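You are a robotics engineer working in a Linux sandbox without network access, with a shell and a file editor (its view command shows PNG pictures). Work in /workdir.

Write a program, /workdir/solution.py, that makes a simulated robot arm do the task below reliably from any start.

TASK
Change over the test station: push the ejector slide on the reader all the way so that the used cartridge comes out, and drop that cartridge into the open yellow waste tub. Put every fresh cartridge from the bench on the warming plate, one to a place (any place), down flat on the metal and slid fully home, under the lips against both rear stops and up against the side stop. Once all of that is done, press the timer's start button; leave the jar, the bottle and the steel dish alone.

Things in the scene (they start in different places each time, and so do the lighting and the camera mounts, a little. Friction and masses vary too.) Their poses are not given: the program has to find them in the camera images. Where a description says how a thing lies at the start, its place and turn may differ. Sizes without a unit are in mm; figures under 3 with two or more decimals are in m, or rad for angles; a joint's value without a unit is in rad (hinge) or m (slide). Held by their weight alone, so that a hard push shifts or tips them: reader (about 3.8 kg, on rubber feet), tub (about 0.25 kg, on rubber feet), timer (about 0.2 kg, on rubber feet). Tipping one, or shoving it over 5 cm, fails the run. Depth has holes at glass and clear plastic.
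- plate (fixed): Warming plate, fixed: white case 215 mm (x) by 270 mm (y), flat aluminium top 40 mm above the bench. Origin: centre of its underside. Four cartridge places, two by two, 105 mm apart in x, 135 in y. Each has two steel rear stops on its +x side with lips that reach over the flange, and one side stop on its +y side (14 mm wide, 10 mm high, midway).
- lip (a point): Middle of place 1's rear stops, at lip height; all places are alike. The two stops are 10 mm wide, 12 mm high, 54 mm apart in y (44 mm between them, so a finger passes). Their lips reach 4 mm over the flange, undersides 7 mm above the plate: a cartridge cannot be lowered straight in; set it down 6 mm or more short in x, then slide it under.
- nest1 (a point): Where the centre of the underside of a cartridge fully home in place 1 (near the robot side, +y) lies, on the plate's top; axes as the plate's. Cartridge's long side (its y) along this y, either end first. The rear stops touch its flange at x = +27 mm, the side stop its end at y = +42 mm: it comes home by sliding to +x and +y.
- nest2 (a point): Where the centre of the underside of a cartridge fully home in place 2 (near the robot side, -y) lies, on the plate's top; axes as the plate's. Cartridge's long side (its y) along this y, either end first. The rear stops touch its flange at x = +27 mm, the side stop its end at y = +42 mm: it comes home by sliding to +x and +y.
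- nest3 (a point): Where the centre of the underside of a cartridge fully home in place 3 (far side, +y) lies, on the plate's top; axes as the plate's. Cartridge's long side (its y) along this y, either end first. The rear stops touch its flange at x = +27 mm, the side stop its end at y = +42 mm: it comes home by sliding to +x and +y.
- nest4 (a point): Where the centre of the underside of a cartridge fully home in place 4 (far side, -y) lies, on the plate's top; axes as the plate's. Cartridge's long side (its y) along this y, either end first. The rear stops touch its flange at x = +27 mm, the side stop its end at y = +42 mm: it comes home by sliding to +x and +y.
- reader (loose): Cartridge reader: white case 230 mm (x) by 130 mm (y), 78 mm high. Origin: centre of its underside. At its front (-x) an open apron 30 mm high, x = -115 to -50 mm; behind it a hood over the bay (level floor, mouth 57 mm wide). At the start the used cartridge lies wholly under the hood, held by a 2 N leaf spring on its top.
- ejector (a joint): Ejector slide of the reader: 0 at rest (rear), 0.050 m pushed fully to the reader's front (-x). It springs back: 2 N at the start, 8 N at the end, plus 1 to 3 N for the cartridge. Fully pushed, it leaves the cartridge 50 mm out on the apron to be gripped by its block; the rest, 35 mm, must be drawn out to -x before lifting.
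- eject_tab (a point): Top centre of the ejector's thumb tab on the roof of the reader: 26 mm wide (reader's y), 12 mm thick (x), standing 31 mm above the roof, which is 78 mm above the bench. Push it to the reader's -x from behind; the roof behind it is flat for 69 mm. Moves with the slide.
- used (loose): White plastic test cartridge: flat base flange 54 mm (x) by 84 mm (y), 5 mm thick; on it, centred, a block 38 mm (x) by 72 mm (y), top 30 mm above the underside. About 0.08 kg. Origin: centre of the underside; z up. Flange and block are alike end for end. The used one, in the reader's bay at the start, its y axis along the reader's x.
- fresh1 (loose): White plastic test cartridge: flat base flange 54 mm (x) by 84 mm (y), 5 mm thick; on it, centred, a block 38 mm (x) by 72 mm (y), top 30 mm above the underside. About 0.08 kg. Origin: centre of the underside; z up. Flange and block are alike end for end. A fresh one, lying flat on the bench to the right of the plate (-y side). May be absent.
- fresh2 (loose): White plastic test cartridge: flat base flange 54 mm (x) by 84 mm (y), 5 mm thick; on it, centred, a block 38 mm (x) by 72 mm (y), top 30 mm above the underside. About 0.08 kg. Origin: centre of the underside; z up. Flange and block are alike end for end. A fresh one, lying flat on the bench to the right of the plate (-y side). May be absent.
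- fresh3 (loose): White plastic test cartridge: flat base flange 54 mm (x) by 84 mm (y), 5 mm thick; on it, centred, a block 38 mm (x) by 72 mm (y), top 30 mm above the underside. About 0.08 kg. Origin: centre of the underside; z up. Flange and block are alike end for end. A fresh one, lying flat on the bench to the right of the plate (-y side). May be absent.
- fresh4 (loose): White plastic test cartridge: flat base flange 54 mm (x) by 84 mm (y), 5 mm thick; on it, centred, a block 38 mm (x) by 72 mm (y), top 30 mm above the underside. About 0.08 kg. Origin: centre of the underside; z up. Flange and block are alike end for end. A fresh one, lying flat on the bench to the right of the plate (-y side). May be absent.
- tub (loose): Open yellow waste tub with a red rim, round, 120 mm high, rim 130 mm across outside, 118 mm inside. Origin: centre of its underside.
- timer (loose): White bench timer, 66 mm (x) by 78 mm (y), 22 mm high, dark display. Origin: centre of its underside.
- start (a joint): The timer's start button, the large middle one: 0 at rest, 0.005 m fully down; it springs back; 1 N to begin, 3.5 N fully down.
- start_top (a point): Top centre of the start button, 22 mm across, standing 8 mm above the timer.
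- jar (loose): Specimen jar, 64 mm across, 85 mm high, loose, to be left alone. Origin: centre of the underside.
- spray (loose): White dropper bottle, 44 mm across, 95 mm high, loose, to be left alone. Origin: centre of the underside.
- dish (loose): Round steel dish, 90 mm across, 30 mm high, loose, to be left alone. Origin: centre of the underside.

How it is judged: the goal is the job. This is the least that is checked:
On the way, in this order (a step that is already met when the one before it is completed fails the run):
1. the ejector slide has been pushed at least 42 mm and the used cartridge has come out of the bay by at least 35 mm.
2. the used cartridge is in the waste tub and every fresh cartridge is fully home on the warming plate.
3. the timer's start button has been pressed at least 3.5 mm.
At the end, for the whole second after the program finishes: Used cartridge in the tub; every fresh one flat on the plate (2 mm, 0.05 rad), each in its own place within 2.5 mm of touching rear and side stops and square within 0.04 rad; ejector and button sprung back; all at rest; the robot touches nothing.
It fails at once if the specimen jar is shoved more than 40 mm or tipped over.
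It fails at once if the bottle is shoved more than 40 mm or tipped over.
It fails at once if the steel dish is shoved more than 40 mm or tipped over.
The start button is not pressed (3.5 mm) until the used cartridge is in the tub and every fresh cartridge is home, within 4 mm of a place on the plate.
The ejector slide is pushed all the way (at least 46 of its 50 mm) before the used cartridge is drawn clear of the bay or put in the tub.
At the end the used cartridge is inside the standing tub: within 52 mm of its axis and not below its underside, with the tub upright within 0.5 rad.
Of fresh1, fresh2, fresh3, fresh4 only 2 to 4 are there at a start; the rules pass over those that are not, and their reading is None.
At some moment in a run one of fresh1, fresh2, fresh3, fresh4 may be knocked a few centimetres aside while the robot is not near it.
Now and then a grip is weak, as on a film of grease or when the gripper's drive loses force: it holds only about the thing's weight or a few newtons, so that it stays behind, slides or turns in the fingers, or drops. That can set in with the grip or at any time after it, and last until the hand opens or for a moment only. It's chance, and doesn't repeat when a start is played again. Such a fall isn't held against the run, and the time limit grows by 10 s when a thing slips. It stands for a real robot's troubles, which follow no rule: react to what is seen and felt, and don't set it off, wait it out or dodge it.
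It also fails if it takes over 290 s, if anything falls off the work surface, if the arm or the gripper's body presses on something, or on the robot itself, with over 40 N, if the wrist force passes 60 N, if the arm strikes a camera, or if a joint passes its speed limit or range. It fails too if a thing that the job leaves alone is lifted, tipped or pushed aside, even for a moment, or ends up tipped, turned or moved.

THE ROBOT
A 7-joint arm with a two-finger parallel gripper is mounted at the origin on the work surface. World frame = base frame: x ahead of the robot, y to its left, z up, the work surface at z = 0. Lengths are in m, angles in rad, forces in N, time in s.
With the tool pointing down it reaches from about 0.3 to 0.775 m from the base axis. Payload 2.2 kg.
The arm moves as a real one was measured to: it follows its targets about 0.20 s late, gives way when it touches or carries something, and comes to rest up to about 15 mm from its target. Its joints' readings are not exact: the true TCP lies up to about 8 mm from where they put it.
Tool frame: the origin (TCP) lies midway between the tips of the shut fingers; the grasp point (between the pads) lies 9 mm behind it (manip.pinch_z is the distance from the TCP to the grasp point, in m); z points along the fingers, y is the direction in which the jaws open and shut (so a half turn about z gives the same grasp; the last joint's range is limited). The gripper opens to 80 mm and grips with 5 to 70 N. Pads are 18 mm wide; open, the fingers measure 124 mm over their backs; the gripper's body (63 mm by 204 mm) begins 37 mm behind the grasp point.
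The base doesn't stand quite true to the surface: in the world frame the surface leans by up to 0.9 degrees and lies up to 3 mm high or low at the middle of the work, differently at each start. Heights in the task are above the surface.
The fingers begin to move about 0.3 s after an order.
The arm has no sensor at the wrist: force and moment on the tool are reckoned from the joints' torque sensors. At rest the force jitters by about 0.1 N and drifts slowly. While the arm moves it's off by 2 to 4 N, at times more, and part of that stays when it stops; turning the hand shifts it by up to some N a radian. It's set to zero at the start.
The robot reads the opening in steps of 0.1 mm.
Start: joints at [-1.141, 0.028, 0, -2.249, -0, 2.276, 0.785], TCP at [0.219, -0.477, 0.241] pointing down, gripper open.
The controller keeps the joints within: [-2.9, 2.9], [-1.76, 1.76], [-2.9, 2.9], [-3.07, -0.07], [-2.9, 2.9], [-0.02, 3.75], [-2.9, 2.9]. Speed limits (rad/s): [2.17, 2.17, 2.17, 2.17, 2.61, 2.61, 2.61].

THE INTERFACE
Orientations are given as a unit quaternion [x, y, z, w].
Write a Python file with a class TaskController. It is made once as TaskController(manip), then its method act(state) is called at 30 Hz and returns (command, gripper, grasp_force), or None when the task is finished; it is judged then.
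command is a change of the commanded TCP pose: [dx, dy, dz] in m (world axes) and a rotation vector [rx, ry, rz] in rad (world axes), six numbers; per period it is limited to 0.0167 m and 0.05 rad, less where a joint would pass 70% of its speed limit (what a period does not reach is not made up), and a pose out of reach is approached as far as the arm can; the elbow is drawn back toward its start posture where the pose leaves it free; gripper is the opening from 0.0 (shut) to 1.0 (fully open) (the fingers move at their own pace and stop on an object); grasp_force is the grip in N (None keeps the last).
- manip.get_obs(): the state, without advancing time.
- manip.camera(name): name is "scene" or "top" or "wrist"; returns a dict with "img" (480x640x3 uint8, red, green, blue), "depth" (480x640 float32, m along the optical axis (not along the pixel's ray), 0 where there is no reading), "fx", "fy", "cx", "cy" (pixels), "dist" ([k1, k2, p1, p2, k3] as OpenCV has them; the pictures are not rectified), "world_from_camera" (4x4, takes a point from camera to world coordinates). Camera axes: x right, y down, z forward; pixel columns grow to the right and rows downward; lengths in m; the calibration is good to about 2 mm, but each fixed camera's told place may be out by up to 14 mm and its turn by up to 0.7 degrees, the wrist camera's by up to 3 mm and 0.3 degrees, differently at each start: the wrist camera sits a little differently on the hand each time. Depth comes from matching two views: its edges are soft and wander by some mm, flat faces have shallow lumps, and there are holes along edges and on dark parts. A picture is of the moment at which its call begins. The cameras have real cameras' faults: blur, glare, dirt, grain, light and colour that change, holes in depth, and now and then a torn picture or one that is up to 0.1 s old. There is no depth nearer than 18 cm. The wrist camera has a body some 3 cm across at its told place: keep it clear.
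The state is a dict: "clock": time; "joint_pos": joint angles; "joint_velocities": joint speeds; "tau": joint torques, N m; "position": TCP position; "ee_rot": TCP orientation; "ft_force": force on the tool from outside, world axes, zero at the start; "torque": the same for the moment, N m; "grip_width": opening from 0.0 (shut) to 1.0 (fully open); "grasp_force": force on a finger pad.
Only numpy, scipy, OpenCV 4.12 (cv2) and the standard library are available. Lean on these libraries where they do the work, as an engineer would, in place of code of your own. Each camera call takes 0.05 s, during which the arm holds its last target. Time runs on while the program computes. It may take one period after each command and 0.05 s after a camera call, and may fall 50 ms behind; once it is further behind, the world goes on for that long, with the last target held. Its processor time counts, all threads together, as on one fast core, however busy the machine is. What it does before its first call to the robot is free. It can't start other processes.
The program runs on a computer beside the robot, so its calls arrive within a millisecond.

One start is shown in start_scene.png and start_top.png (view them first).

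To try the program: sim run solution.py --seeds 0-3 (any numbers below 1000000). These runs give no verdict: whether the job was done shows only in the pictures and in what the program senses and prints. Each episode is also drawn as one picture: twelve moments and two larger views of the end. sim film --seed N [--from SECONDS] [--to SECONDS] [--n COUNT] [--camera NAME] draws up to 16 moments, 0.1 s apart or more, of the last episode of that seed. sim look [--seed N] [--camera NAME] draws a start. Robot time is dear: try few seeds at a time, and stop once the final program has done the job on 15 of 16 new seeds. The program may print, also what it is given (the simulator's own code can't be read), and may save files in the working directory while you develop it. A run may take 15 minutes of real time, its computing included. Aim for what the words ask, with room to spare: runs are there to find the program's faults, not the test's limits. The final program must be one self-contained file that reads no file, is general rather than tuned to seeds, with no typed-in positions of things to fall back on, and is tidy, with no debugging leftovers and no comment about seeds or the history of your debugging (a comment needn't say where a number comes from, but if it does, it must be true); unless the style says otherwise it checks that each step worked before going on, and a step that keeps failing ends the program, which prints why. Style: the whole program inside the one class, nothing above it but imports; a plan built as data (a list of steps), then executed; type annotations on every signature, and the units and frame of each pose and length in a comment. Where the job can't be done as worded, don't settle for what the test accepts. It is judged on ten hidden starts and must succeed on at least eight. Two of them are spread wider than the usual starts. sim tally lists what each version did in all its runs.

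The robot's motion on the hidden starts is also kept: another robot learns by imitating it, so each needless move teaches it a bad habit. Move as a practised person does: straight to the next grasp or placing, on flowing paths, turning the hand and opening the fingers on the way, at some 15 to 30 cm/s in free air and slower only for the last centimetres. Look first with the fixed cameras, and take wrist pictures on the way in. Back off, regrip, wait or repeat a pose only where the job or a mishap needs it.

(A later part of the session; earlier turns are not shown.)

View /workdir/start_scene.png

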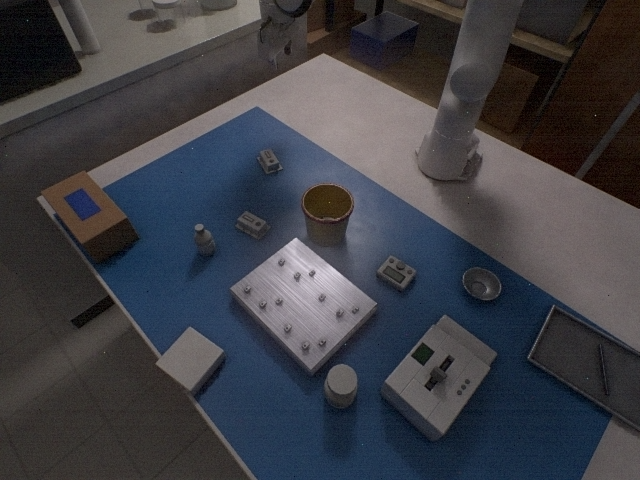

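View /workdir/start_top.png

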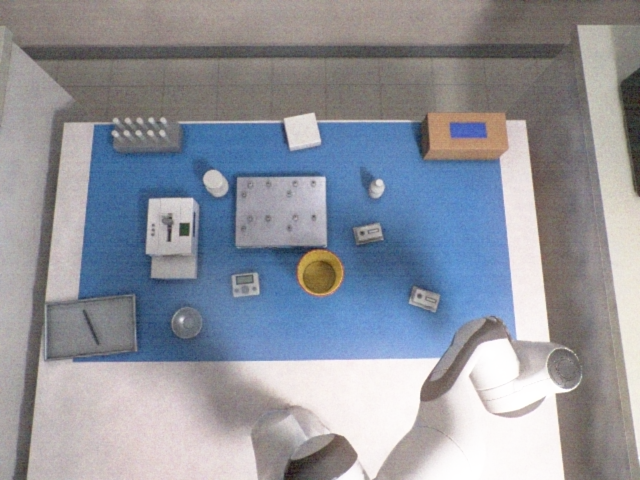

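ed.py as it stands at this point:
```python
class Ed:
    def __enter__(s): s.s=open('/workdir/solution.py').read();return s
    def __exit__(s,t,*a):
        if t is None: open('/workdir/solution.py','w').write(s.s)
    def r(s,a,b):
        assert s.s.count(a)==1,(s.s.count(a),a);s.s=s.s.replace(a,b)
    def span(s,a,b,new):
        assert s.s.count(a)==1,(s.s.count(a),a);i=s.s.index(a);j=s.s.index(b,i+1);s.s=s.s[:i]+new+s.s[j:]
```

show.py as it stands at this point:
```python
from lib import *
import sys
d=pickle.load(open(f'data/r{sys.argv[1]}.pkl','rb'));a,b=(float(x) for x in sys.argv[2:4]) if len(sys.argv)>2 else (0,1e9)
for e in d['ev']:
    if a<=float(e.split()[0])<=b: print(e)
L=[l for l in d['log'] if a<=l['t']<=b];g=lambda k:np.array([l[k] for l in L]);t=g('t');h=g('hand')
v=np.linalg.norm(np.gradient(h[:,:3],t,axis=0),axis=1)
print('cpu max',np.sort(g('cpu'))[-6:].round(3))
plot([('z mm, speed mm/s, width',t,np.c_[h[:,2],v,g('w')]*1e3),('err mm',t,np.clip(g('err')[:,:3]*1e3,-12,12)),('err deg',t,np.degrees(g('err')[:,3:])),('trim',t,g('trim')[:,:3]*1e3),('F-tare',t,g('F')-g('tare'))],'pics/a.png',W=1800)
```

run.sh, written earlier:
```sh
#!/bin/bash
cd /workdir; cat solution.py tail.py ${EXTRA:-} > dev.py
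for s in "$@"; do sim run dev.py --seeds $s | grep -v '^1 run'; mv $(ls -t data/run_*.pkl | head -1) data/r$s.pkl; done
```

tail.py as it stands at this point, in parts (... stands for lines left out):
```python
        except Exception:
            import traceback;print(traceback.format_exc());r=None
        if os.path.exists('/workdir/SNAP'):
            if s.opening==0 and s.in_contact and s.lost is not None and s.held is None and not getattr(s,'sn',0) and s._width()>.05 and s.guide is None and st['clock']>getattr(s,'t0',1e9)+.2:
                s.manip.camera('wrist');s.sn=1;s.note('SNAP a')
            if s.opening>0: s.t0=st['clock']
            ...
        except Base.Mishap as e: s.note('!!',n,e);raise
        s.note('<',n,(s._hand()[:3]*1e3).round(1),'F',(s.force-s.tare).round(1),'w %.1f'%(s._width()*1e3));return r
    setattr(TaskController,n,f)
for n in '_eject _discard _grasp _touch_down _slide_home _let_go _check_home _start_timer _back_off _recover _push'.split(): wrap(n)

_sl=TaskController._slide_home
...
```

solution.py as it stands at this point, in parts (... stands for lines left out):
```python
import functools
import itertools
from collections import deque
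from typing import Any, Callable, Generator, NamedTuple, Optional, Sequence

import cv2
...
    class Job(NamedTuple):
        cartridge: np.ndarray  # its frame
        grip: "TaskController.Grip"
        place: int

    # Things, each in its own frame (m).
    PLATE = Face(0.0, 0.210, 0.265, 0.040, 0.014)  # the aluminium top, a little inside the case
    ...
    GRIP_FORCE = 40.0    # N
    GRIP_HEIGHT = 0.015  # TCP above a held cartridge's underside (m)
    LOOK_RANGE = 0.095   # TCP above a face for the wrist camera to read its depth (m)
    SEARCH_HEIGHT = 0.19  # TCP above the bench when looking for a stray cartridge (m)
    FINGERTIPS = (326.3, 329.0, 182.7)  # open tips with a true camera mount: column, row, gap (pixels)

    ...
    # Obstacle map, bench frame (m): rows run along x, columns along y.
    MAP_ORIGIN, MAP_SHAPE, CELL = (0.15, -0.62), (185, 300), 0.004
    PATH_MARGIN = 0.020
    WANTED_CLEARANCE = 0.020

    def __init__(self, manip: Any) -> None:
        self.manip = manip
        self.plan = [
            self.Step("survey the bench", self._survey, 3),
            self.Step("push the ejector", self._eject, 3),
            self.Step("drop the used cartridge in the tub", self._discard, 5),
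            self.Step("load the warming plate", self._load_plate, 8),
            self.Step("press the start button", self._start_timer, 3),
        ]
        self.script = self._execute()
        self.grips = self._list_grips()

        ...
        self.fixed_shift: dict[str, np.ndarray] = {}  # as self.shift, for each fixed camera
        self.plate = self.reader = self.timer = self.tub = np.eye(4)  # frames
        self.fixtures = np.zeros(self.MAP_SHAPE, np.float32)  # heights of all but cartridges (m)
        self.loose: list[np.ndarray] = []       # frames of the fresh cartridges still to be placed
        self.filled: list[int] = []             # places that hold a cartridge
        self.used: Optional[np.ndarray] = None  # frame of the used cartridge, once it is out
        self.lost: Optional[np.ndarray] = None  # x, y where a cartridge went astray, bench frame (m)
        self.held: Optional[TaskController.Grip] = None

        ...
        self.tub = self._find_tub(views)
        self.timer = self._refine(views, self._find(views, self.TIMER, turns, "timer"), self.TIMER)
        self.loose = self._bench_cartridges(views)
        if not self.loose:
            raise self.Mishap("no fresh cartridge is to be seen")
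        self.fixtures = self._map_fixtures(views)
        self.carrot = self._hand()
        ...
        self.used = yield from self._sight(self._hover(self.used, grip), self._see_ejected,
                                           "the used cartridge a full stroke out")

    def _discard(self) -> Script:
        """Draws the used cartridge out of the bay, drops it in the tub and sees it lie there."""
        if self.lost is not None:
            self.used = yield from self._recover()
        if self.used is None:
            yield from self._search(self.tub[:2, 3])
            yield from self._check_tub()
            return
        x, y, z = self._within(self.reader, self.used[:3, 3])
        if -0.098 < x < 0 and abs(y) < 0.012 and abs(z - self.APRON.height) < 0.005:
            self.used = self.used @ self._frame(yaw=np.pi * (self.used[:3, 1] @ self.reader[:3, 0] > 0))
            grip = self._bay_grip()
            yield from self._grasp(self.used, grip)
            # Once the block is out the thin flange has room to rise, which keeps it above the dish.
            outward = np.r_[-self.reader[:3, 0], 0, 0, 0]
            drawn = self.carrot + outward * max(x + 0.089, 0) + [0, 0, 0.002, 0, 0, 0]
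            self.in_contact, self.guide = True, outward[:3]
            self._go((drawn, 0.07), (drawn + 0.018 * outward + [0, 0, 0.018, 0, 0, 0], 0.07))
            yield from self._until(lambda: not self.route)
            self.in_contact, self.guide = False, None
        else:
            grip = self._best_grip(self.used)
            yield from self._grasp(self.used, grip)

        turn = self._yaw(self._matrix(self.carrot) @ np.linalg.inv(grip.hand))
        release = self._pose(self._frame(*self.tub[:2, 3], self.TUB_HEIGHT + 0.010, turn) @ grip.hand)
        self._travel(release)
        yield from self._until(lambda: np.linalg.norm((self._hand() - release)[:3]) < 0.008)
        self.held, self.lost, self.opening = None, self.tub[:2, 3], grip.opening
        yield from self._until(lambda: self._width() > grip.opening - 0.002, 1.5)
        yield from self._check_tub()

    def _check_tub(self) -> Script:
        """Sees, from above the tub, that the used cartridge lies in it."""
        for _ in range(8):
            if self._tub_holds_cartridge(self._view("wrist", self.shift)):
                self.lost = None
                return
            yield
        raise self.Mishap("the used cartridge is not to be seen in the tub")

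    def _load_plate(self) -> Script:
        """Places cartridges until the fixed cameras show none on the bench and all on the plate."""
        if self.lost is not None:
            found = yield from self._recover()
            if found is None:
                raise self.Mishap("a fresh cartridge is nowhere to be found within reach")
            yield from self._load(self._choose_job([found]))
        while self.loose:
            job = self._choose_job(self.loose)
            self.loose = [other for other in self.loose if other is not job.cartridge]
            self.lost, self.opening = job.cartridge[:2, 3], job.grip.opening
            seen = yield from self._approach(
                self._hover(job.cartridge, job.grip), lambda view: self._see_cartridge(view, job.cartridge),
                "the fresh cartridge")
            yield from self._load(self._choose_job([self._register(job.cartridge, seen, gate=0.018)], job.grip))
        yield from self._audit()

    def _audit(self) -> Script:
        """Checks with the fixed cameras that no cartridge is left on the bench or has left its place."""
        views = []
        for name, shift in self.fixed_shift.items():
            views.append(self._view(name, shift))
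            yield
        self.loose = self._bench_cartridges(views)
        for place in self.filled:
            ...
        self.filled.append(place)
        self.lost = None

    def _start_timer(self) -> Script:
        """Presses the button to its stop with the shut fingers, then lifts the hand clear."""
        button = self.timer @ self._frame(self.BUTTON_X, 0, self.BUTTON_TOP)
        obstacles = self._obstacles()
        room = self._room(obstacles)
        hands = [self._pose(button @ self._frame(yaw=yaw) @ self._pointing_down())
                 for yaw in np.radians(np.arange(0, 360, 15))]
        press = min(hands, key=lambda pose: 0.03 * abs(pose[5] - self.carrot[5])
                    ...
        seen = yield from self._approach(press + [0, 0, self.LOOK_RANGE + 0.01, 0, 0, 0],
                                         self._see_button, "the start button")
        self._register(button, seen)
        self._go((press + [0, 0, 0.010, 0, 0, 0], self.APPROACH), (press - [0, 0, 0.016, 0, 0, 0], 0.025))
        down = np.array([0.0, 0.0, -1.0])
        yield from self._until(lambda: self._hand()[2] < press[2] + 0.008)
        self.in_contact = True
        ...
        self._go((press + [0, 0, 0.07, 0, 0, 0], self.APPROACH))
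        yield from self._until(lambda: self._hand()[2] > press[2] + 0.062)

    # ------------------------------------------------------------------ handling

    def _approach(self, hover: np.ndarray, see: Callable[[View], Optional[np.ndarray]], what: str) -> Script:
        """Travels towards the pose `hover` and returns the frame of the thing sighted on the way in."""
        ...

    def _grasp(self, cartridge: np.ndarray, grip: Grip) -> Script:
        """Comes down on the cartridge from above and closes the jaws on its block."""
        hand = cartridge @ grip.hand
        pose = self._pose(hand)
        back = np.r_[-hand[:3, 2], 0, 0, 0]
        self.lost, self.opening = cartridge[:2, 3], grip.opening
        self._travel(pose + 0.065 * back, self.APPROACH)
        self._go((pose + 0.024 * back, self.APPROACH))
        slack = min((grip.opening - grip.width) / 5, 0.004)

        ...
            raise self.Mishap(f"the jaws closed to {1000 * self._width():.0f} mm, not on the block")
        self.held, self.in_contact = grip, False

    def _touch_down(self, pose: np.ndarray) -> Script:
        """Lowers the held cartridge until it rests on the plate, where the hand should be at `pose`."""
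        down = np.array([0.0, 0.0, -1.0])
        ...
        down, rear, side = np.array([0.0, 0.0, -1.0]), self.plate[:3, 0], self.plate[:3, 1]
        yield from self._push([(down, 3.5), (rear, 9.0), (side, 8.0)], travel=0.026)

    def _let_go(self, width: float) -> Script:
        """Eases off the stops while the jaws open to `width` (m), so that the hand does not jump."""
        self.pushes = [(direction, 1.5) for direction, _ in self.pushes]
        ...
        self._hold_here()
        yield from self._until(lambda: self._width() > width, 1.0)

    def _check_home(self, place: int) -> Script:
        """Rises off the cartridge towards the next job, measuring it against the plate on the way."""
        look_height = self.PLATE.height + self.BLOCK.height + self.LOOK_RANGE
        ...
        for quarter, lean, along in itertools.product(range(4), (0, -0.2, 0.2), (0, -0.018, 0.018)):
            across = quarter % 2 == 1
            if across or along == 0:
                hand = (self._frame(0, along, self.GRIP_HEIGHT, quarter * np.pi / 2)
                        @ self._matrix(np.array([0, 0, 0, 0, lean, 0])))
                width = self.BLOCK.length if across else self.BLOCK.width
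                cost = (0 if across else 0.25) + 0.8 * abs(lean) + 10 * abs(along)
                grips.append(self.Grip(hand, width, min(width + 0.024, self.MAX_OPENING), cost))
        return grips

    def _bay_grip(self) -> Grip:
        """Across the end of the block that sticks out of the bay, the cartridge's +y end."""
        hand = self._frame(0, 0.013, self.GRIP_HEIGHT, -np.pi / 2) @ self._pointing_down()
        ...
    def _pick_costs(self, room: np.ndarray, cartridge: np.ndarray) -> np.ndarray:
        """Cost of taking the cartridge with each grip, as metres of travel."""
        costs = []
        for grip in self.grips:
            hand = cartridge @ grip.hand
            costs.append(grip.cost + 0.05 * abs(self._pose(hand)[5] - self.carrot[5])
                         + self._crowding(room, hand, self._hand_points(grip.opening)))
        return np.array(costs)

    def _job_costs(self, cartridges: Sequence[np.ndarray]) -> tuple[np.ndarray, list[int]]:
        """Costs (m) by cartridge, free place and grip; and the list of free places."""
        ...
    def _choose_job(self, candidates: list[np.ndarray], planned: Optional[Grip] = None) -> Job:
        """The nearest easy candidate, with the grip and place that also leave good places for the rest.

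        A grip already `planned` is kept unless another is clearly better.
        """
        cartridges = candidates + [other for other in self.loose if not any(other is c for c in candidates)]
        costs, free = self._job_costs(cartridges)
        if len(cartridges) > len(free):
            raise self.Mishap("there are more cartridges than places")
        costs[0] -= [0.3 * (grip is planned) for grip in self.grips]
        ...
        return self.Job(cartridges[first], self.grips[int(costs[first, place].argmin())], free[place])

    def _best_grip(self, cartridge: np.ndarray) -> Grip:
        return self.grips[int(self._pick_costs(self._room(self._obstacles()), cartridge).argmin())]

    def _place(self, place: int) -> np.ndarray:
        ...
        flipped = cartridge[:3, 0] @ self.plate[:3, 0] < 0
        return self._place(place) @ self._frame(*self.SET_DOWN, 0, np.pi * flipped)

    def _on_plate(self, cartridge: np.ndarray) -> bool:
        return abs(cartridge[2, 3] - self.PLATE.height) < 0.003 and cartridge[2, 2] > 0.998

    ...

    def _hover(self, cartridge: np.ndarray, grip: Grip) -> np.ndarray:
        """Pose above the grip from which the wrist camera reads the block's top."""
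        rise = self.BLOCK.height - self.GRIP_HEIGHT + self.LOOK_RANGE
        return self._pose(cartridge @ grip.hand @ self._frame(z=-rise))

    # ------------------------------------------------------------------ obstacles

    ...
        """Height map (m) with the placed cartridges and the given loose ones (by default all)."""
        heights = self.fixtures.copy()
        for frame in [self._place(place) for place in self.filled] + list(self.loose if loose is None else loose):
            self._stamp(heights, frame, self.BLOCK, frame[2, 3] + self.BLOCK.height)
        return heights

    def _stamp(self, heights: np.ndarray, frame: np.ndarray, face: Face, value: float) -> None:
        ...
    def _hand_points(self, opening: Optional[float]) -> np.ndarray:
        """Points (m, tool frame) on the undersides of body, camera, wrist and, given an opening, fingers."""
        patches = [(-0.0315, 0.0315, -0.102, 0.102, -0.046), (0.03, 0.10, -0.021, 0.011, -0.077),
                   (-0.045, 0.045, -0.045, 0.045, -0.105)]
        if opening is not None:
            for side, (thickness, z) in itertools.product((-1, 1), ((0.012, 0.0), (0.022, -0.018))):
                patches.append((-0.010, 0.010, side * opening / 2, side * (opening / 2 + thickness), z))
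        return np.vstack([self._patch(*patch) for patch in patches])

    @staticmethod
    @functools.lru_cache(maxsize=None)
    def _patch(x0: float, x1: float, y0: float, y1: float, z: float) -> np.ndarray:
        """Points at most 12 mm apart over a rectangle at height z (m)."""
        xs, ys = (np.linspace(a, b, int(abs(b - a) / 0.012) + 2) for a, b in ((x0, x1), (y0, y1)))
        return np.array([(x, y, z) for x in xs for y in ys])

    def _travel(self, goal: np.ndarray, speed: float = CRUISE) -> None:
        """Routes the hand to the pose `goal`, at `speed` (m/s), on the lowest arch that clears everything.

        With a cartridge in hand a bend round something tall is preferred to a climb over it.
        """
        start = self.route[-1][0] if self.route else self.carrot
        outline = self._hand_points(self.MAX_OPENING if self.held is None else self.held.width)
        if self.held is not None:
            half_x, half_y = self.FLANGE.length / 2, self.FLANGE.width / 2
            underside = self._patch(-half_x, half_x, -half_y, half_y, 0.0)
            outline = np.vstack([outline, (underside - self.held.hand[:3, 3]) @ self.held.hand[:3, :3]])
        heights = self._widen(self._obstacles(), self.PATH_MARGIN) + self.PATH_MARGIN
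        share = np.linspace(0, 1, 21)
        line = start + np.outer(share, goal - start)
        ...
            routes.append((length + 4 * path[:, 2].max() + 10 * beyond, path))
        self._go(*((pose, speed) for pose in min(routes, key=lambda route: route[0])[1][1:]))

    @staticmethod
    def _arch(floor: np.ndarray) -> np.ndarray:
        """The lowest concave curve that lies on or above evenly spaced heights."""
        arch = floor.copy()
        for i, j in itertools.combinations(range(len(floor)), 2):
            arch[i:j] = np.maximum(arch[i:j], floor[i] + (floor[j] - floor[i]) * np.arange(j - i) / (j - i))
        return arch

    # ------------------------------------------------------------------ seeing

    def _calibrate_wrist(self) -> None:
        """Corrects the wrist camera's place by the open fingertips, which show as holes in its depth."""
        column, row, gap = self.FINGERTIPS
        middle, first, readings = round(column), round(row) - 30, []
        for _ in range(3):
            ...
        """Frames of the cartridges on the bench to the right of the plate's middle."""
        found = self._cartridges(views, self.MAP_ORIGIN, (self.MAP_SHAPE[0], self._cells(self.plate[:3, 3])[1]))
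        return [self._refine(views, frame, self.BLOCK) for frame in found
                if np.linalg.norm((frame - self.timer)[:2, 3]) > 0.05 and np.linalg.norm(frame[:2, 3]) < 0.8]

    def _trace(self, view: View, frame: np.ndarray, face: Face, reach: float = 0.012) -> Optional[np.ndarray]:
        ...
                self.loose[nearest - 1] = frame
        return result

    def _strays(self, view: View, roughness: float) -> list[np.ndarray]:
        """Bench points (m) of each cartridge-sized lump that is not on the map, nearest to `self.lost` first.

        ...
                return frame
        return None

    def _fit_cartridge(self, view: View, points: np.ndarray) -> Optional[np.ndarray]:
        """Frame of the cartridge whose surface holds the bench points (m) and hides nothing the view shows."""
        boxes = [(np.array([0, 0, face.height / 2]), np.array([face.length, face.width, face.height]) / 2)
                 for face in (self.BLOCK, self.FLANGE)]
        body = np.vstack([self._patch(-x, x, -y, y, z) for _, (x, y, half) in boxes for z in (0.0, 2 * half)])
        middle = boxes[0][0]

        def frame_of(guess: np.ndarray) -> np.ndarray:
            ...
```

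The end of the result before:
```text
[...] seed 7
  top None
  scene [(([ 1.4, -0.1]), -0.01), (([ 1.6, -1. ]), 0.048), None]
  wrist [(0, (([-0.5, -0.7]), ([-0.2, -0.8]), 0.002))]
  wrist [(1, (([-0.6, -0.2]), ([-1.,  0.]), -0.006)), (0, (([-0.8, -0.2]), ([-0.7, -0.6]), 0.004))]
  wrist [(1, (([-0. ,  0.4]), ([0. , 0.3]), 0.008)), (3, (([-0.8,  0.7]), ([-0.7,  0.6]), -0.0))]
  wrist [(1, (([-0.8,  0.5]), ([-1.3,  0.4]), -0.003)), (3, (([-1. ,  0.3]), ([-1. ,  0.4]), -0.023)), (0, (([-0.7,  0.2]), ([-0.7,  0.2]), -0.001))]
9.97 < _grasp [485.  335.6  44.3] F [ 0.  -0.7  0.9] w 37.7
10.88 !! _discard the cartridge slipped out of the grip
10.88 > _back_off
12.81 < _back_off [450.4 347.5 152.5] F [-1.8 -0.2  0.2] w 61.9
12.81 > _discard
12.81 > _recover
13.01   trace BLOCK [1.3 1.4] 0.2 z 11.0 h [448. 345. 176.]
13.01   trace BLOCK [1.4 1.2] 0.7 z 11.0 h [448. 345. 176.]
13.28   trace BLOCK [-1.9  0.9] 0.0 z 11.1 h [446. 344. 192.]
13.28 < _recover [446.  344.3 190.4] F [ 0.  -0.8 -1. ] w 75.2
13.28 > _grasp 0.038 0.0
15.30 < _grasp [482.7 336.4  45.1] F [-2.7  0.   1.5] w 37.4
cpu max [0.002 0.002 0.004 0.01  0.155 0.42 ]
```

```bash
cd /workdir; python3 - <<'E'
from ed import Ed
with Ed() as e:
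    e.r('''self._load_plate, 8),
            self.Step("press the start button", self._start_timer, 3),
''','''self._load_plate, 8),
            self.Step("press the start button", self._start_timer, 5),
            self.Step("leave the plate in order", self._last_check, 4),
''')
    e.r("""        self.loose: list[np.ndarray] = []       #""","""        self.count = 0                          # of the fresh cartridges
        self.loose: list[np.ndarray] = []       #""")
    e.r("""self.lost: Optional[np.ndarray] = None  # x, y where a cartridge went astray, bench frame (m)""","""self.whereabouts = np.zeros(2)          # x, y last known of the cartridge in question (m)""")
    e.r("self.used: Optional[np.ndarray] = None  # frame of the used cartridge, once it is out","self.used: Optional[np.ndarray] = None  # frame of the used cartridge while it lies in view")
    e.r("""        if not self.loose:
            raise self.Mishap("no fresh""","""        self.count = len(self.loose)
        if not self.loose:
            raise self.Mishap("no fresh""")
    e.span("    def _discard(self)","    def _start_timer",'''    def _discard(self) -> Script:
        """Takes the used cartridge from wherever it lies, drops it in the tub and sees it lie there."""
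        if self.used is None:
            if (yield from self._search(self._note_used)):
                return
            self.whereabouts = self.used[:2, 3]
            hover = self._hover(self.used, self._best_grip(self.used))
            used, self.used = self.used, None
            self.used = yield from self._approach(hover, lambda view: self._see_stray(view, used), "the used cartridge")
        used, self.used = self.used, None
        x, y, z = self._within(self.reader, used[:3, 3])
        if -0.098 < x < 0 and abs(y) < 0.012 and abs(z - self.APRON.height) < 0.005:
            grip = self._bay_grip()
            yield from self._grasp(used @ self._frame(yaw=np.pi * (used[:3, 1] @ self.reader[:3, 0] > 0)), grip)
            yield from self._draw_out(max(x + 0.090, 0))
        else:
            grip = self._best_grip(used)
            yield from self._grasp(used, grip)
        carried = self._matrix(self.carrot) @ np.linalg.inv(grip.hand)
        release = self._pose(self._poised(carried, self.tub[:2, 3], self.TUB_HEIGHT + 0.010) @ grip.hand)
        self._travel(release)
        yield from self._until(lambda: np.linalg.norm((self._hand() - release)[:3]) < 0.008)
        yield from self._open_jaws()
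        for _ in range(8):
            if self._tub_holds_cartridge(self._view("wrist", self.shift)):
                return
            yield
        raise self.Mishap("the used cartridge is not to be seen in the tub")

    def _load_plate(self) -> Script:
        """Seats one fresh cartridge after another until all are home."""
        while len(self.filled) < self.count:
            if len(self.filled) + len(self.loose) < self.count:
                yield from self._search(self._note_fresh)
            planned = self._choose_job(self.loose)
            self.loose = [other for other in self.loose if other is not planned.cartridge]
            self.whereabouts, self.opening = planned.cartridge[:2, 3], planned.grip.opening
            on_bench = planned.cartridge[2, 3] == 0
            see = self._see_cartridge if on_bench else self._see_stray
            seen = yield from self._approach(self._hover(planned.cartridge, planned.grip),
                                             lambda view: see(view, planned.cartridge), "the fresh cartridge")
            cartridge = self._register(planned.cartridge, seen, gate=0.018)
            if self._upright(cartridge):
                yield from self._load(self._choose_job([cartridge], planned.grip))
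            else:
                yield from self._roll_over(cartridge)

    def _load(self, job: Job) -> Script:
        """Grips the cartridge under the hand, seats it in its place and sees that it is home."""
        cartridge, grip, place = job
        yield from self._grasp(cartridge, grip)
        if self._started_place(cartridge) is None:
            if self._on_plate(cartridge):  # out from under any lip before lifting
                self._go((self.carrot - np.r_[0.006 * self.plate[:3, 0], 0, 0, 0], self.CREEP))
            hover = self._pose(self._set_down(place, cartridge) @ grip.hand)
            hover[2] = self.PLATE.height + self.LOOK_RANGE
            seen = yield from self._approach(hover, self._see_plate, "the plate")
            self.plate = self._register(self.plate, seen)
            yield from self._touch_down(self._pose(self._set_down(place, cartridge) @ grip.hand))
        yield from self._slide_home()
        yield from self._let_go()
        yield from self._check_home(place)

''')
    e.r('''lifts the hand clear."""
        button''','''lifts the hand clear."""
        yield from self._load_plate()  # has work only if the audit below has failed on an earlier try
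        button''')
    e.r("""        obstacles = self._obstacles()
        room = self._room(obstacles)
        hands""","""        room = self._room(self._obstacles())
        hands""")
    e.r("""        self._go((press + [0, 0, 0.010, 0, 0, 0], self.APPROACH), (press - [0, 0, 0.016, 0, 0, 0], 0.025))
""","""        self._go((press + [0, 0, 0.012, 0, 0, 0], self.APPROACH))
        yield from self._until(lambda: not self.route)
        yield from self._audit()
        self._go((press - [0, 0, 0.016, 0, 0, 0], 0.025))
""")
    e.r("""    # ------------------------------------------------------------------ handling
""",'''    def _last_check(self) -> Script:
        """Sees that every cartridge is still home, and puts back one that is not."""
        yield from self._load_plate()
        yield from self._audit()

    # ------------------------------------------------------------------ handling
''')
    e.r("        self.lost, self.opening = cartridge[:2, 3], grip.opening","        self.whereabouts, self.opening = cartridge[:2, 3], grip.opening")
    e.r("    def _touch_down(",'''    def _draw_out(self, distance: float) -> Script:
        """Draws the held cartridge `distance` (m) along the apron, which frees its block, then up and out.

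        The thin flange has room to rise in the bay's mouth, and so never overhangs the apron by much.
        """
        outward = np.r_[-self.reader[:3, 0], 0, 0, 0]
        drawn = self.carrot + distance * outward + [0, 0, 0.002, 0, 0, 0]
        self.in_contact, self.guide = True, outward[:3]
        self._go((drawn, 0.07), (drawn + 0.018 * outward + [0, 0, 0.018, 0, 0, 0], 0.07))
        yield from self._until(lambda: not self.route)
        self.in_contact, self.guide = False, None

    def _touch_down(''')
    e.span("    def _let_go(","    # ----",'''    def _let_go(self) -> Script:
        """Eases off the stops while the jaws open, so that the hand does not jump."""
        width, self.held = self.held.width, None
        self.whereabouts, self.opening = self._hand()[:2], min(width + 0.016, self.MAX_OPENING)
        self.pushes = [(direction, 1.5) for direction, _ in self.pushes]
        yield from self._until(lambda: self._width() > width + 0.0005, 1.0)
        self._hold_here()
        yield from self._until(lambda: self._width() > width + 0.003, 1.0)

    def _open_jaws(self) -> Script:
        """Lets the held cartridge fall."""
        self.whereabouts, self.opening, self.held = self._hand()[:2], self.held.opening, None
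        yield from self._until(lambda: self._width() > self.opening - 0.002, 1.5)

    def _check_home(self, place: int) -> Script:
        """Rises off the cartridge towards the next job, measuring it against its stops on the way."""
        look_height = self.PLATE.height + self.BLOCK.height + self.LOOK_RANGE
        clear, top = self.carrot.copy(), self.carrot.copy()
        onward = np.mean([thing[:2, 3] for thing in self.loose or [self.timer]], axis=0) - top[:2]
        clear[2] += 0.04
        top[:3] = *(top[:2] + 0.035 * onward / np.linalg.norm(onward)), look_height + 0.02
        self._go((clear, self.APPROACH), (top, self.CRUISE))
        yield from self._until(lambda: self._hand()[2] > clear[2] - 0.015)
        self.in_contact = False
        yield from self._until(lambda: self._hand()[2] > look_height - 0.012)
        verdict = "cannot be seen in its place"
        for _ in range(6):
            view = self._view("wrist", self.shift)
            plate = self._see_plate(view)
            if plate is not None and (seating := self._seating(view, plate, place)) is not None:
                x, y, z, turn = seating
                if max(-x, -y, z) < 0.0018 and max(x, y) < 0.003 and abs(turn) < 0.03:
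                    self._forget_moved(view, plate, 0.003)
                    self.filled.append(place)
                    return
                verdict = f"is off by x {1000 * x:.1f}, y {1000 * y:.1f}, z {1000 * z:.1f} mm and {turn:.3f} rad"
            yield
        raise self.Mishap(f"the cartridge {verdict}")

    def _audit(self) -> Script:
        """Checks with the fixed cameras that no cartridge has left its place or lies on the bench."""
        views = []
        for name, shift in self.fixed_shift.items():
            views.append(self._view(name, shift))
            self._forget_moved(views[-1], self._trace(views[-1], self.plate, self.PLATE), self.FIXED_PRECISION[name])
            yield
        self.loose = self._bench_cartridges(views)
        self.count = max(self.count, len(self.filled) + len(self.loose))
        if len(self.filled) < self.count:
            raise self.Mishap("a fresh cartridge is out of place")

    # ------------------------------------------------------------------ after a mishap

    def _back_off(self) -> Script:
        """Stops, lets go and starts the hand straight up."""
        self._halt()
        self.in_contact = True
        if self.held is not None and self._width() < self.held.width - 0.005 and self.state["grasp_force"] < 2:
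            self.whereabouts, self.opening, self.held = self._hand()[:2], self.held.opening, None
        elif self.held is not None:
            yield from self._open_jaws()
        raised = self.carrot.copy()
        raised[2] = max(raised[2], self.TUB_HEIGHT + 0.02)
        self._go((raised, self.APPROACH))
        yield from self._until(lambda: self._hand()[2] > raised[2] - 0.05, 3.0)
        self.in_contact = False

    def _search(self, note: Callable[[View], Optional[bool]]) -> Script:
        """Looks down on a missing cartridge's whereabouts, then on whatever the fixed cameras find new.

        Ends with the first wrist picture for which `note` has an answer, and returns that answer.
        """
        self.opening = self.MAX_OPENING
        spots = [self.whereabouts]
        for look in range(4):
            if look == 1:
                spots += [lump[:, :2].mean(axis=0) for view in self._fixed_views() for lump in self._lumps(view, 0.015)]
                spots.append(self.tub[:2, 3])
            if look == len(spots):
                break
            self.whereabouts = spots[look]
            above = self._pose(self._frame(*spots[look], self.SEARCH_HEIGHT, self.carrot[5]) @ self._pointing_down())
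            self._travel(above)
            yield from self._until(lambda: np.linalg.norm((self._hand() - above)[:3]) < 0.010 and not self.route)
            for _ in range(2):
                if (answer := note(self._view("wrist", self.shift))) is not None:
                    return answer
                yield
        raise self.Mishap("the cartridge is nowhere to be gripped")

    def _note_used(self, view: View) -> Optional[bool]:
        """True if the used cartridge is in the tub, False if it lies elsewhere (noted), None if unseen."""
        if self._tub_holds_cartridge(view):
            return True
        self.used = next(self._strays(view), None)
        return None if self.used is None else False

    def _note_fresh(self, view: View) -> Optional[bool]:
        """Brings the list of loose cartridges up to date. True if it has gained one, else None."""
        self._forget_moved(view, self._see_plate(view), 0.003)
        found = list(itertools.islice(self._strays(view), self.count - len(self.filled) - len(self.loose)))
        self.loose += found
        return True if found else None

    def _roll_over(self, cartridge: np.ndarray) -> Script:
        """Rolls a fallen cartridge towards upright and lets it settle on a free spot of the bench."""
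        room = self._room(self._obstacles())
        grips = self._grips_for(cartridge)
        spots = [(self.plate @ (x, y, 0, 1))[:2] for x in (-0.19, -0.12, -0.05) for y in (-0.26, -0.33, -0.40)]
        options = []
        for grip, cost in zip(grips, self._pick_costs(room, cartridge)):
            for roll, spot in itertools.product((-self.ROLL, self.ROLL), spots):
                rolled = cartridge @ grip.hand @ self._leaning(roll) @ np.linalg.inv(grip.hand)
                hand = self._poised(rolled, spot, 0.004) @ grip.hand
                if rolled[2, 2] > cartridge[2, 2] + 0.4 and hand[2, 2] < -0.6:
                    crowding = self._crowding(room, hand, self._hand_points(grip.opening))
                    options.append((cost + crowding + np.linalg.norm(spot - cartridge[:2, 3]), grip, hand))
            yield
        cost, grip, hand = min(options, key=lambda option: option[0])
        if cost > self.COLLISION_COST:
            raise self.Mishap("there is no room to right a fallen cartridge")
        yield from self._grasp(cartridge, grip)
        release = self._pose(hand)
        self._travel(release + [0, 0, 0.04, 0, 0, 0], self.APPROACH)
        self._go((release, 0.06))
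        yield from self._until(lambda: np.linalg.norm((self._hand() - release)[:3]) < 0.004)
        yield from self._open_jaws()
        self._go((release - np.r_[0.06 * hand[:3, 2], 0, 0, 0], self.APPROACH))

''')
    e.r("    SEARCH_HEIGHT =","    ROLL = np.radians(68)  # by which a fallen cartridge is turned in one go\n    FIXED_PRECISION = {\"top\": 0.010, \"scene\": 0.0045}  # least shift that each camera can be trusted on (m)\n    SEARCH_HEIGHT =")
    e.r("    WANTED_CLEARANCE = 0.020\n","    WANTED_CLEARANCE = 0.020\n    COLLISION_COST = 5.0  # crowding above which a pose would touch something\n")
    # grips
    e.r("""                hand = (self._frame(0, along, self.GRIP_HEIGHT, quarter * np.pi / 2)
                        @ self._matrix(np.array([0, 0, 0, 0, lean, 0])))
""","""                hand = self._frame(0, along, self.GRIP_HEIGHT, quarter * np.pi / 2) @ self._pointing_down() @ self._leaning(lean)
""")
    e.r("    def _bay_grip(",'''    def _grips_for(self, cartridge: np.ndarray) -> list[Grip]:
        """The usual grips, or for a fallen cartridge grips on its level axis, leaning by various angles."""
        if self._upright(cartridge):
            return self.grips
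        if cartridge[2, 2] < -0.75:  # on its back: by the flange
            axis, width, pinch = 0, self.FLANGE.length, (0, 0, 0.003)
        elif abs(cartridge[2, 1]) < abs(cartridge[2, 0]):  # on its side: end to end
            axis, width, pinch = 1, self.BLOCK.width, (0, 0, 0.021)
        else:  # on its end: across the block
            axis, width, pinch = 0, self.BLOCK.length, (0, 0.010 * np.sign(cartridge[2, 1]), 0.021)
        grips = []
        for sign, lean in itertools.product((1, -1), np.radians((-48, -34, -20, 20, 34, 48))):
            jaws = sign * np.eye(3)[axis]
            down = -cartridge[2, :3] * (1 - abs(jaws))
            down /= np.linalg.norm(down)
            hand = self._frame(*pinch)
            hand[:3, :3] = np.column_stack([np.cross(jaws, down), jaws, down])
            hand = hand @ self._leaning(lean) @ self._frame(z=self.manip.pinch_z)
            if hand[2, 2] < 0.05 or width == self.FLANGE.length:  # the fingers keep clear of the flange
                grips.append(self.Grip(hand, width, min(width + 0.024, self.MAX_OPENING), 0.2 * abs(lean)))
        return grips

    def _bay_grip(''')
    e.r("""        for grip in self.grips:
            hand = cartridge @ grip.hand""","""        for grip in self._grips_for(cartridge):
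            hand = cartridge @ grip.hand""")
    e.r("return self.grips[int(self._pick_costs(","return self._grips_for(cartridge)[int(self._pick_costs(")
    e.r("""        A grip already `planned` is kept unless another is clearly better.
        \"\"\"
""","""        A grip already `planned` is kept unless another is clearly better. A fallen cartridge goes first.
        \"\"\"
        for cartridge in candidates:
            if not self._upright(cartridge):
                return self.Job(cartridge, self._best_grip(cartridge), None)
""")
    e.r("        place: int\n","        place: Optional[int]\n")
    e.r("    def _on_plate(",'''    def _poised(self, cartridge: np.ndarray, spot: np.ndarray, z: float) -> np.ndarray:
        """The cartridge's frame shifted so that its middle is over `spot` and its lowest point at z (m)."""
        body = self._body_points() @ cartridge[:3, :3].T + cartridge[:3, 3]
        return self._frame(*(spot - body[:, :2].mean(axis=0)), z - body[:, 2].min()) @ cartridge

    @staticmethod
    def _upright(cartridge: np.ndarray) -> bool:
        return cartridge[2, 2] > 0.8

    def _on_plate(''')
    e.r("""        rise = self.BLOCK.height - self.GRIP_HEIGHT + self.LOOK_RANGE
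        return self._pose(cartridge @ grip.hand @ self._frame(z=-rise))
""","""        hand = cartridge @ grip.hand
        top = (self._body_points() @ cartridge[2, :3]).max() + cartridge[2, 3]
        if not self._upright(cartridge):
            hand = self._frame(*hand[:3, 3], self._pose(hand)[5]) @ self._pointing_down()
        return self._pose(hand @ self._frame(z=hand[2, 3] - top - self.LOOK_RANGE))
""")
    e.r("""            self._stamp(heights, frame, self.BLOCK, frame[2, 3] + self.BLOCK.height)
        return heights""","""            body = self._body_points() @ frame[:3, :3].T + frame[:3, 3]
            if frame[2, 2] > 0.998:
                self._stamp(heights, frame, self.BLOCK, body[:, 2].max())
            else:
                cells = np.column_stack(self._cells(body)[::-1]).astype(np.int32)
                cv2.fillConvexPoly(heights, cv2.convexHull(cells), body[:, 2].max())
        return heights""")
    e.r("(-0.045, 0.045, -0.045, 0.045, -0.105)]","(-0.045, 0.045, -0.045, 0.045, -0.105), (-0.06, 0.06, -0.06, 0.06, -0.16)]")
    e.r("""    @staticmethod
    @functools""",'''    def _body_points(self) -> np.ndarray:
        """Points (m, cartridge frame) over the top and bottom faces of a cartridge's block and flange."""
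        return np.vstack([self._patch(-face.length / 2, face.length / 2, -face.width / 2, face.width / 2, z)
                          for face in (self.BLOCK, self.FLANGE) for z in (0.0, face.height)])

    @staticmethod
    @functools''')
    e.span("            half_x, half_y =","        heights = self._widen","            outline = np.vstack([outline, (self._body_points() - self.held.hand[:3, 3]) @ self.held.hand[:3, :3]])\n")
    e.span("        body = np.vstack([self._patch(-x","        middle = boxes","        body = self._body_points()\n")
    e.r("""                if np.linalg.norm((frame - self.timer)[:2, 3]) > 0.05 and np.linalg.norm(frame[:2, 3]) < 0.8]""",
"""                if self._in_reach(frame[:2, 3])
                and all(np.linalg.norm((frame - thing)[:2, 3]) > 0.055 for thing in (self.timer, self.tub))]""")
    e.span("    def _strays(","    def _fit_cartridge(",'''    def _seating(self, view: View, plate: np.ndarray, place: int) -> Optional[tuple[float, float, float, float]]:
        """How far the cartridge is from home on the plate, given as seen in this view: x, y, z (m), yaw (rad)."""
        home = plate @ self._frame(*self.PLACES[place], self.PLATE.height)
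        seen = self._trace(view, home, self.BLOCK)
        if seen is None:
            return None
        rise = max((np.nanmedian(quarter) for quarter in self._relief(view, seen, self.BLOCK)
                    if np.isfinite(quarter).any()), default=0.0)
        return *self._within(home, seen[:3, 3])[:2], rise, self._yaw(np.linalg.inv(home) @ seen)

    def _forget_moved(self, view: View, plate: Optional[np.ndarray], tolerance: float) -> None:
        """Strikes off cartridges that the view shows gone, or over `tolerance` (m) from home on its `plate`."""
        def gone(frame: np.ndarray) -> bool:
            return np.mean(self._relief(view, frame, self.BLOCK) < -0.018) > 0.2

        self.loose = [frame for frame in self.loose if not self._upright(frame) or not gone(frame)]
        for place in list(self.filled) if plate is not None else []:
            x, y, _, turn = self._seating(view, plate, place) or (0, 0, 0, 0)
            if gone(plate @ self._frame(*self.PLACES[place], self.PLATE.height)) or max(-x, -y, abs(turn) / 25) > tolerance:
                self.filled.remove(place)
                self.whereabouts = self._place(place)[:2, 3]

    def _lumps(self, view: View, roughness: float) -> list[np.ndarray]:
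        """Bench points (m) of each cartridge-sized lump that is not on the map, nearest first.

        Pixels whose neighbours differ in height by over `roughness` (m) are blurred edges, and left out.
        """
        filled = np.nan_to_num(view.height, nan=-1)
        smooth = cv2.morphologyEx(filled, cv2.MORPH_GRADIENT, np.ones((3, 3))) < roughness
        points = self._points(view, smooth & (filled > 0.010) & (filled < 0.14))
        known = self._widen(self._obstacles(), 0.008)
        points = points[self._in_reach(points[:, :2]) & (points[:, 2] > known[self._cells(points)] + 0.010)]
        marks = np.zeros(self.MAP_SHAPE, np.uint8)
        marks[self._cells(points)] = 1
        for operation in (cv2.MORPH_CLOSE, cv2.MORPH_OPEN):
            marks = cv2.morphologyEx(marks, operation, np.ones((3, 3)))
        count, labels, stats, _ = cv2.connectedComponentsWithStats(marks)
        lumps = [points[cv2.dilate((labels == label).astype(np.uint8), np.ones((5, 5)))[self._cells(points)] > 0]
                 for label in range(1, count) if 40 < stats[label, cv2.CC_STAT_AREA] < 500]
        return sorted(lumps, key=lambda lump: np.linalg.norm(lump[:, :2].mean(axis=0) - self.whereabouts))

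    def _strays(self, view: View) -> Iterator[np.ndarray]:
        """Frames of the cartridges that are not on the map, however they lie, nearest first."""
        for lump in self._lumps(view, 0.007):
            if (frame := self._fit_cartridge(view, lump[::max(len(lump) // 250, 1)])) is not None:
                yield frame

    def _see_stray(self, view: View, expected: np.ndarray) -> Optional[np.ndarray]:
        """Frame of the nearest stray cartridge, the same end first as expected."""
        frame = next(self._strays(view), None)
        return None if frame is None else frame @ self._frame(yaw=np.pi * (frame[:3, 0] @ expected[:3, 0] < 0))

''')
    e.r("Generator, NamedTuple","Generator, Iterator, NamedTuple")
    e.r("""    @staticmethod
    def _yaw(""",'''    @staticmethod
    def _leaning(angle: float) -> np.ndarray:
        """A turn (rad) about y, which for the tool is the jaws' axis."""
        c, s = np.cos(angle), np.sin(angle)
        return np.array([[c, 0, s, 0], [0, 1, 0, 0], [-s, 0, c, 0], [0, 0, 0, 1]])

    @staticmethod
    def _in_reach(spots: np.ndarray) -> np.ndarray:
        """Whether each x, y (m) lies ahead of the robot and about within its reach."""
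        radius = np.linalg.norm(spots, axis=-1)
        return (spots[..., 0] > 0.2) & (abs(spots[..., 1]) < 0.6) & (radius > 0.28) & (radius < 0.8)

    @staticmethod
    def _yaw(''')
    e.r("""        cartridges = candidates + [other for other in self.loose if not any(other is c for c in candidates)]
""","""        cartridges = candidates + [other for other in self.loose
                                   if self._upright(other) and not any(other is c for c in candidates)]
""")
s=open('tail.py').read()
s=s.replace("_recover _push","_search _roll_over _audit _push").replace("s.lost is not None and ","")
s+='''
_fc=TaskController._fit_cartridge
def fc(s,v,p):
    r=_fc(s,v,p);s.note('  FIT',len(p),(p.mean(0)*1e3).round(),None if r is None else ((r[:3,3]*1e3).round(1),r[2,:3].round(2),round(np.degrees(s._yaw(r)))));return r
TaskController._fit_cartridge=fc
'''
open('tail.py','w').write(s)
E
grep -n "lost" solution.py
cat > drop.py <<'E'

# test only: make the jaws let go once per cartridge at a random point of the carry
Logged=TaskController
class TaskController(Logged):
    def __init__(s,m):
        super().__init__(m);s.rng=np.random.default_rng();s.drop_at=None;s.drops=0;s.until=0;s.did=set()
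        if os.path.exists('/workdir/SKIP'): del s.plan[1:3]
        s.plan=[p._replace(tries=12) if 'load' in p.name else p for p in s.plan]
    def act(s,st):
        r=super().act(st)
        if r is None: return r
        key=(len(s.filled),s.used is None and s.held is not None and s._hand()[1]>.15 and not s.filled)
        if s.held is not None and not s.in_contact and key not in s.did and s._hand()[2]>.04:
            if s.drop_at is None: s.drop_at=st['clock']+s.rng.uniform(0,.9)
            if st['clock']>s.drop_at: s.did.add(key);s.drop_at=None;s.until=st['clock']+.12;s.w=s.held.width+.003;s.note('DROP',(s._hand()[:3]*1e3).round())
        if st['clock']<s.until: return r[0],min(s.w/.08,1),r[2]
        return r
E
touch SKIP; EXTRA=drop.py ./run.sh 2; python3 show.py 2 | grep -E 'DROP|FIT|!!|SEAT|> _grasp|roll|cpu'
```

```text
seed 2: ran (46.66 s, 1.32 s of it while the program computed)
  peaks (forces smoothed over 0.04 s; joint_speed as a share of its limit): {'wrist_N': 51.42, 'joint_speed': 0.4}
  printed:
    5.5 s, load the warming plate, try 1: the cartridge slipped out of the grip
    18.8 s, load the warming plate, try 2: the cartridge slipped out of the grip
    26.5 s, load the warming plate, try 3: the hand ran into something
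    27.5 s, load the warming plate, try 4: the hand ran into something
    27.6 s, load the warming plate, try 5: the hand ran into something
    27.6 s, load the warming plate, try 6: the hand ran into something
    32.1 s, load the warming plate, try 7: the hand ran into something
    37.9 s, load the warming plate, try 8: the hand ran into something
    39.0 s, load the warming plate, try 9: the hand ran into something
    39.0 s, load the warming plate, try 10: the hand ran into something
    39.0 s, load the warming plate, try 11: the hand ran into something
    44.1 s, load the warming plate, try 12: the hand ran into something
    Giving up: could not load the warming plate in 12 tries.
seed 2 drawn, picture: /workdir/pics/film_28_2.png
1.93 > _grasp 0.072 0.25
4.91 DROP [ 529. -176.  100.]
5.47 !! _touch_down the cartridge slipped out of the grip
6.14   FIT 251 [593. -84.  69.] (array([590.1, -83.7,  40. ]), array([0., 0., 1.]), -4)
6.14   FIT 253 [593. -84.  69.] (array([590.4, -84. ,  40. ]), array([0., 0., 1.]), -5)
6.40   FIT 256 [592. -84.  69.] (array([590.1, -83.8,  40. ]), array([0., 0., 1.]), 175)
6.40 > _grasp 0.072 0.25
12.07 SEAT [ 1.9 -0.5  0.6]
14.74 > _grasp 0.038 0.0
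18.19 DROP [573.   3. 117.]
18.82 !! _touch_down the cartridge slipped out of the grip
19.46   FIT 251 [589.  68.  70.] (array([588.4,  71.8,  40. ]), array([0., 0., 1.]), 1)
21.34 > _grasp 0.038 0.0
26.46 !! _touch_down the hand ran into something
27.52 !! _search the hand ran into something
27.56 !! _search the hand ran into something
27.59 !! _search the hand ran into something
28.39   FIT 260 [598.  72.  97.] (array([595.9,  77. ,  70. ]), array([0., 0., 1.]), 177)
28.59   FIT 257 [598.  72.  97.] (array([595.8,  76.9,  70. ]), array([0., 0., 1.]), 177)
28.73   FIT 261 [598.  73.  97.] (array([596. ,  77.2,  70. ]), array([0., 0., 1.]), 177)
28.73 > _grasp 0.038 0.0
32.15 !! _touch_down the hand ran into something
33.75   FIT 256 [588.  72.  99.] (array([588.3,  77. ,  70. ]), array([0., 0., 1.]), -4)
33.75   FIT 252 [589.  73.  99.] (array([588.4,  77. ,  70. ]), array([0., 0., 1.]), 177)
34.01   FIT 264 [588.  72.  99.] (array([588.2,  77. ,  70. ]), array([0., 0., 1.]), -3)
34.01 > _grasp 0.038 0.0
37.88 !! _touch_down the hand ran into something
38.95 !! _search the hand ran into something
38.98 !! _search the hand ran into something
39.02 !! _search the hand ran into something
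39.82   FIT 257 [596.  73.  97.] (array([594. ,  77.7,  70. ]), array([0., 0., 1.]), 177)
39.98   FIT 254 [596.  73.  97.] (array([594.2,  77.9,  70. ]), array([0., 0., 1.]), 177)
40.14   FIT 258 [595.  73.  98.] (array([594. ,  77.7,  70. ]), array([0., 0., 1.]), 177)
40.14 > _grasp 0.038 0.0
44.07 !! _touch_down the hand ran into something
cpu max [0.256 0.26  0.262 0.394 0.427 0.52 ]
```

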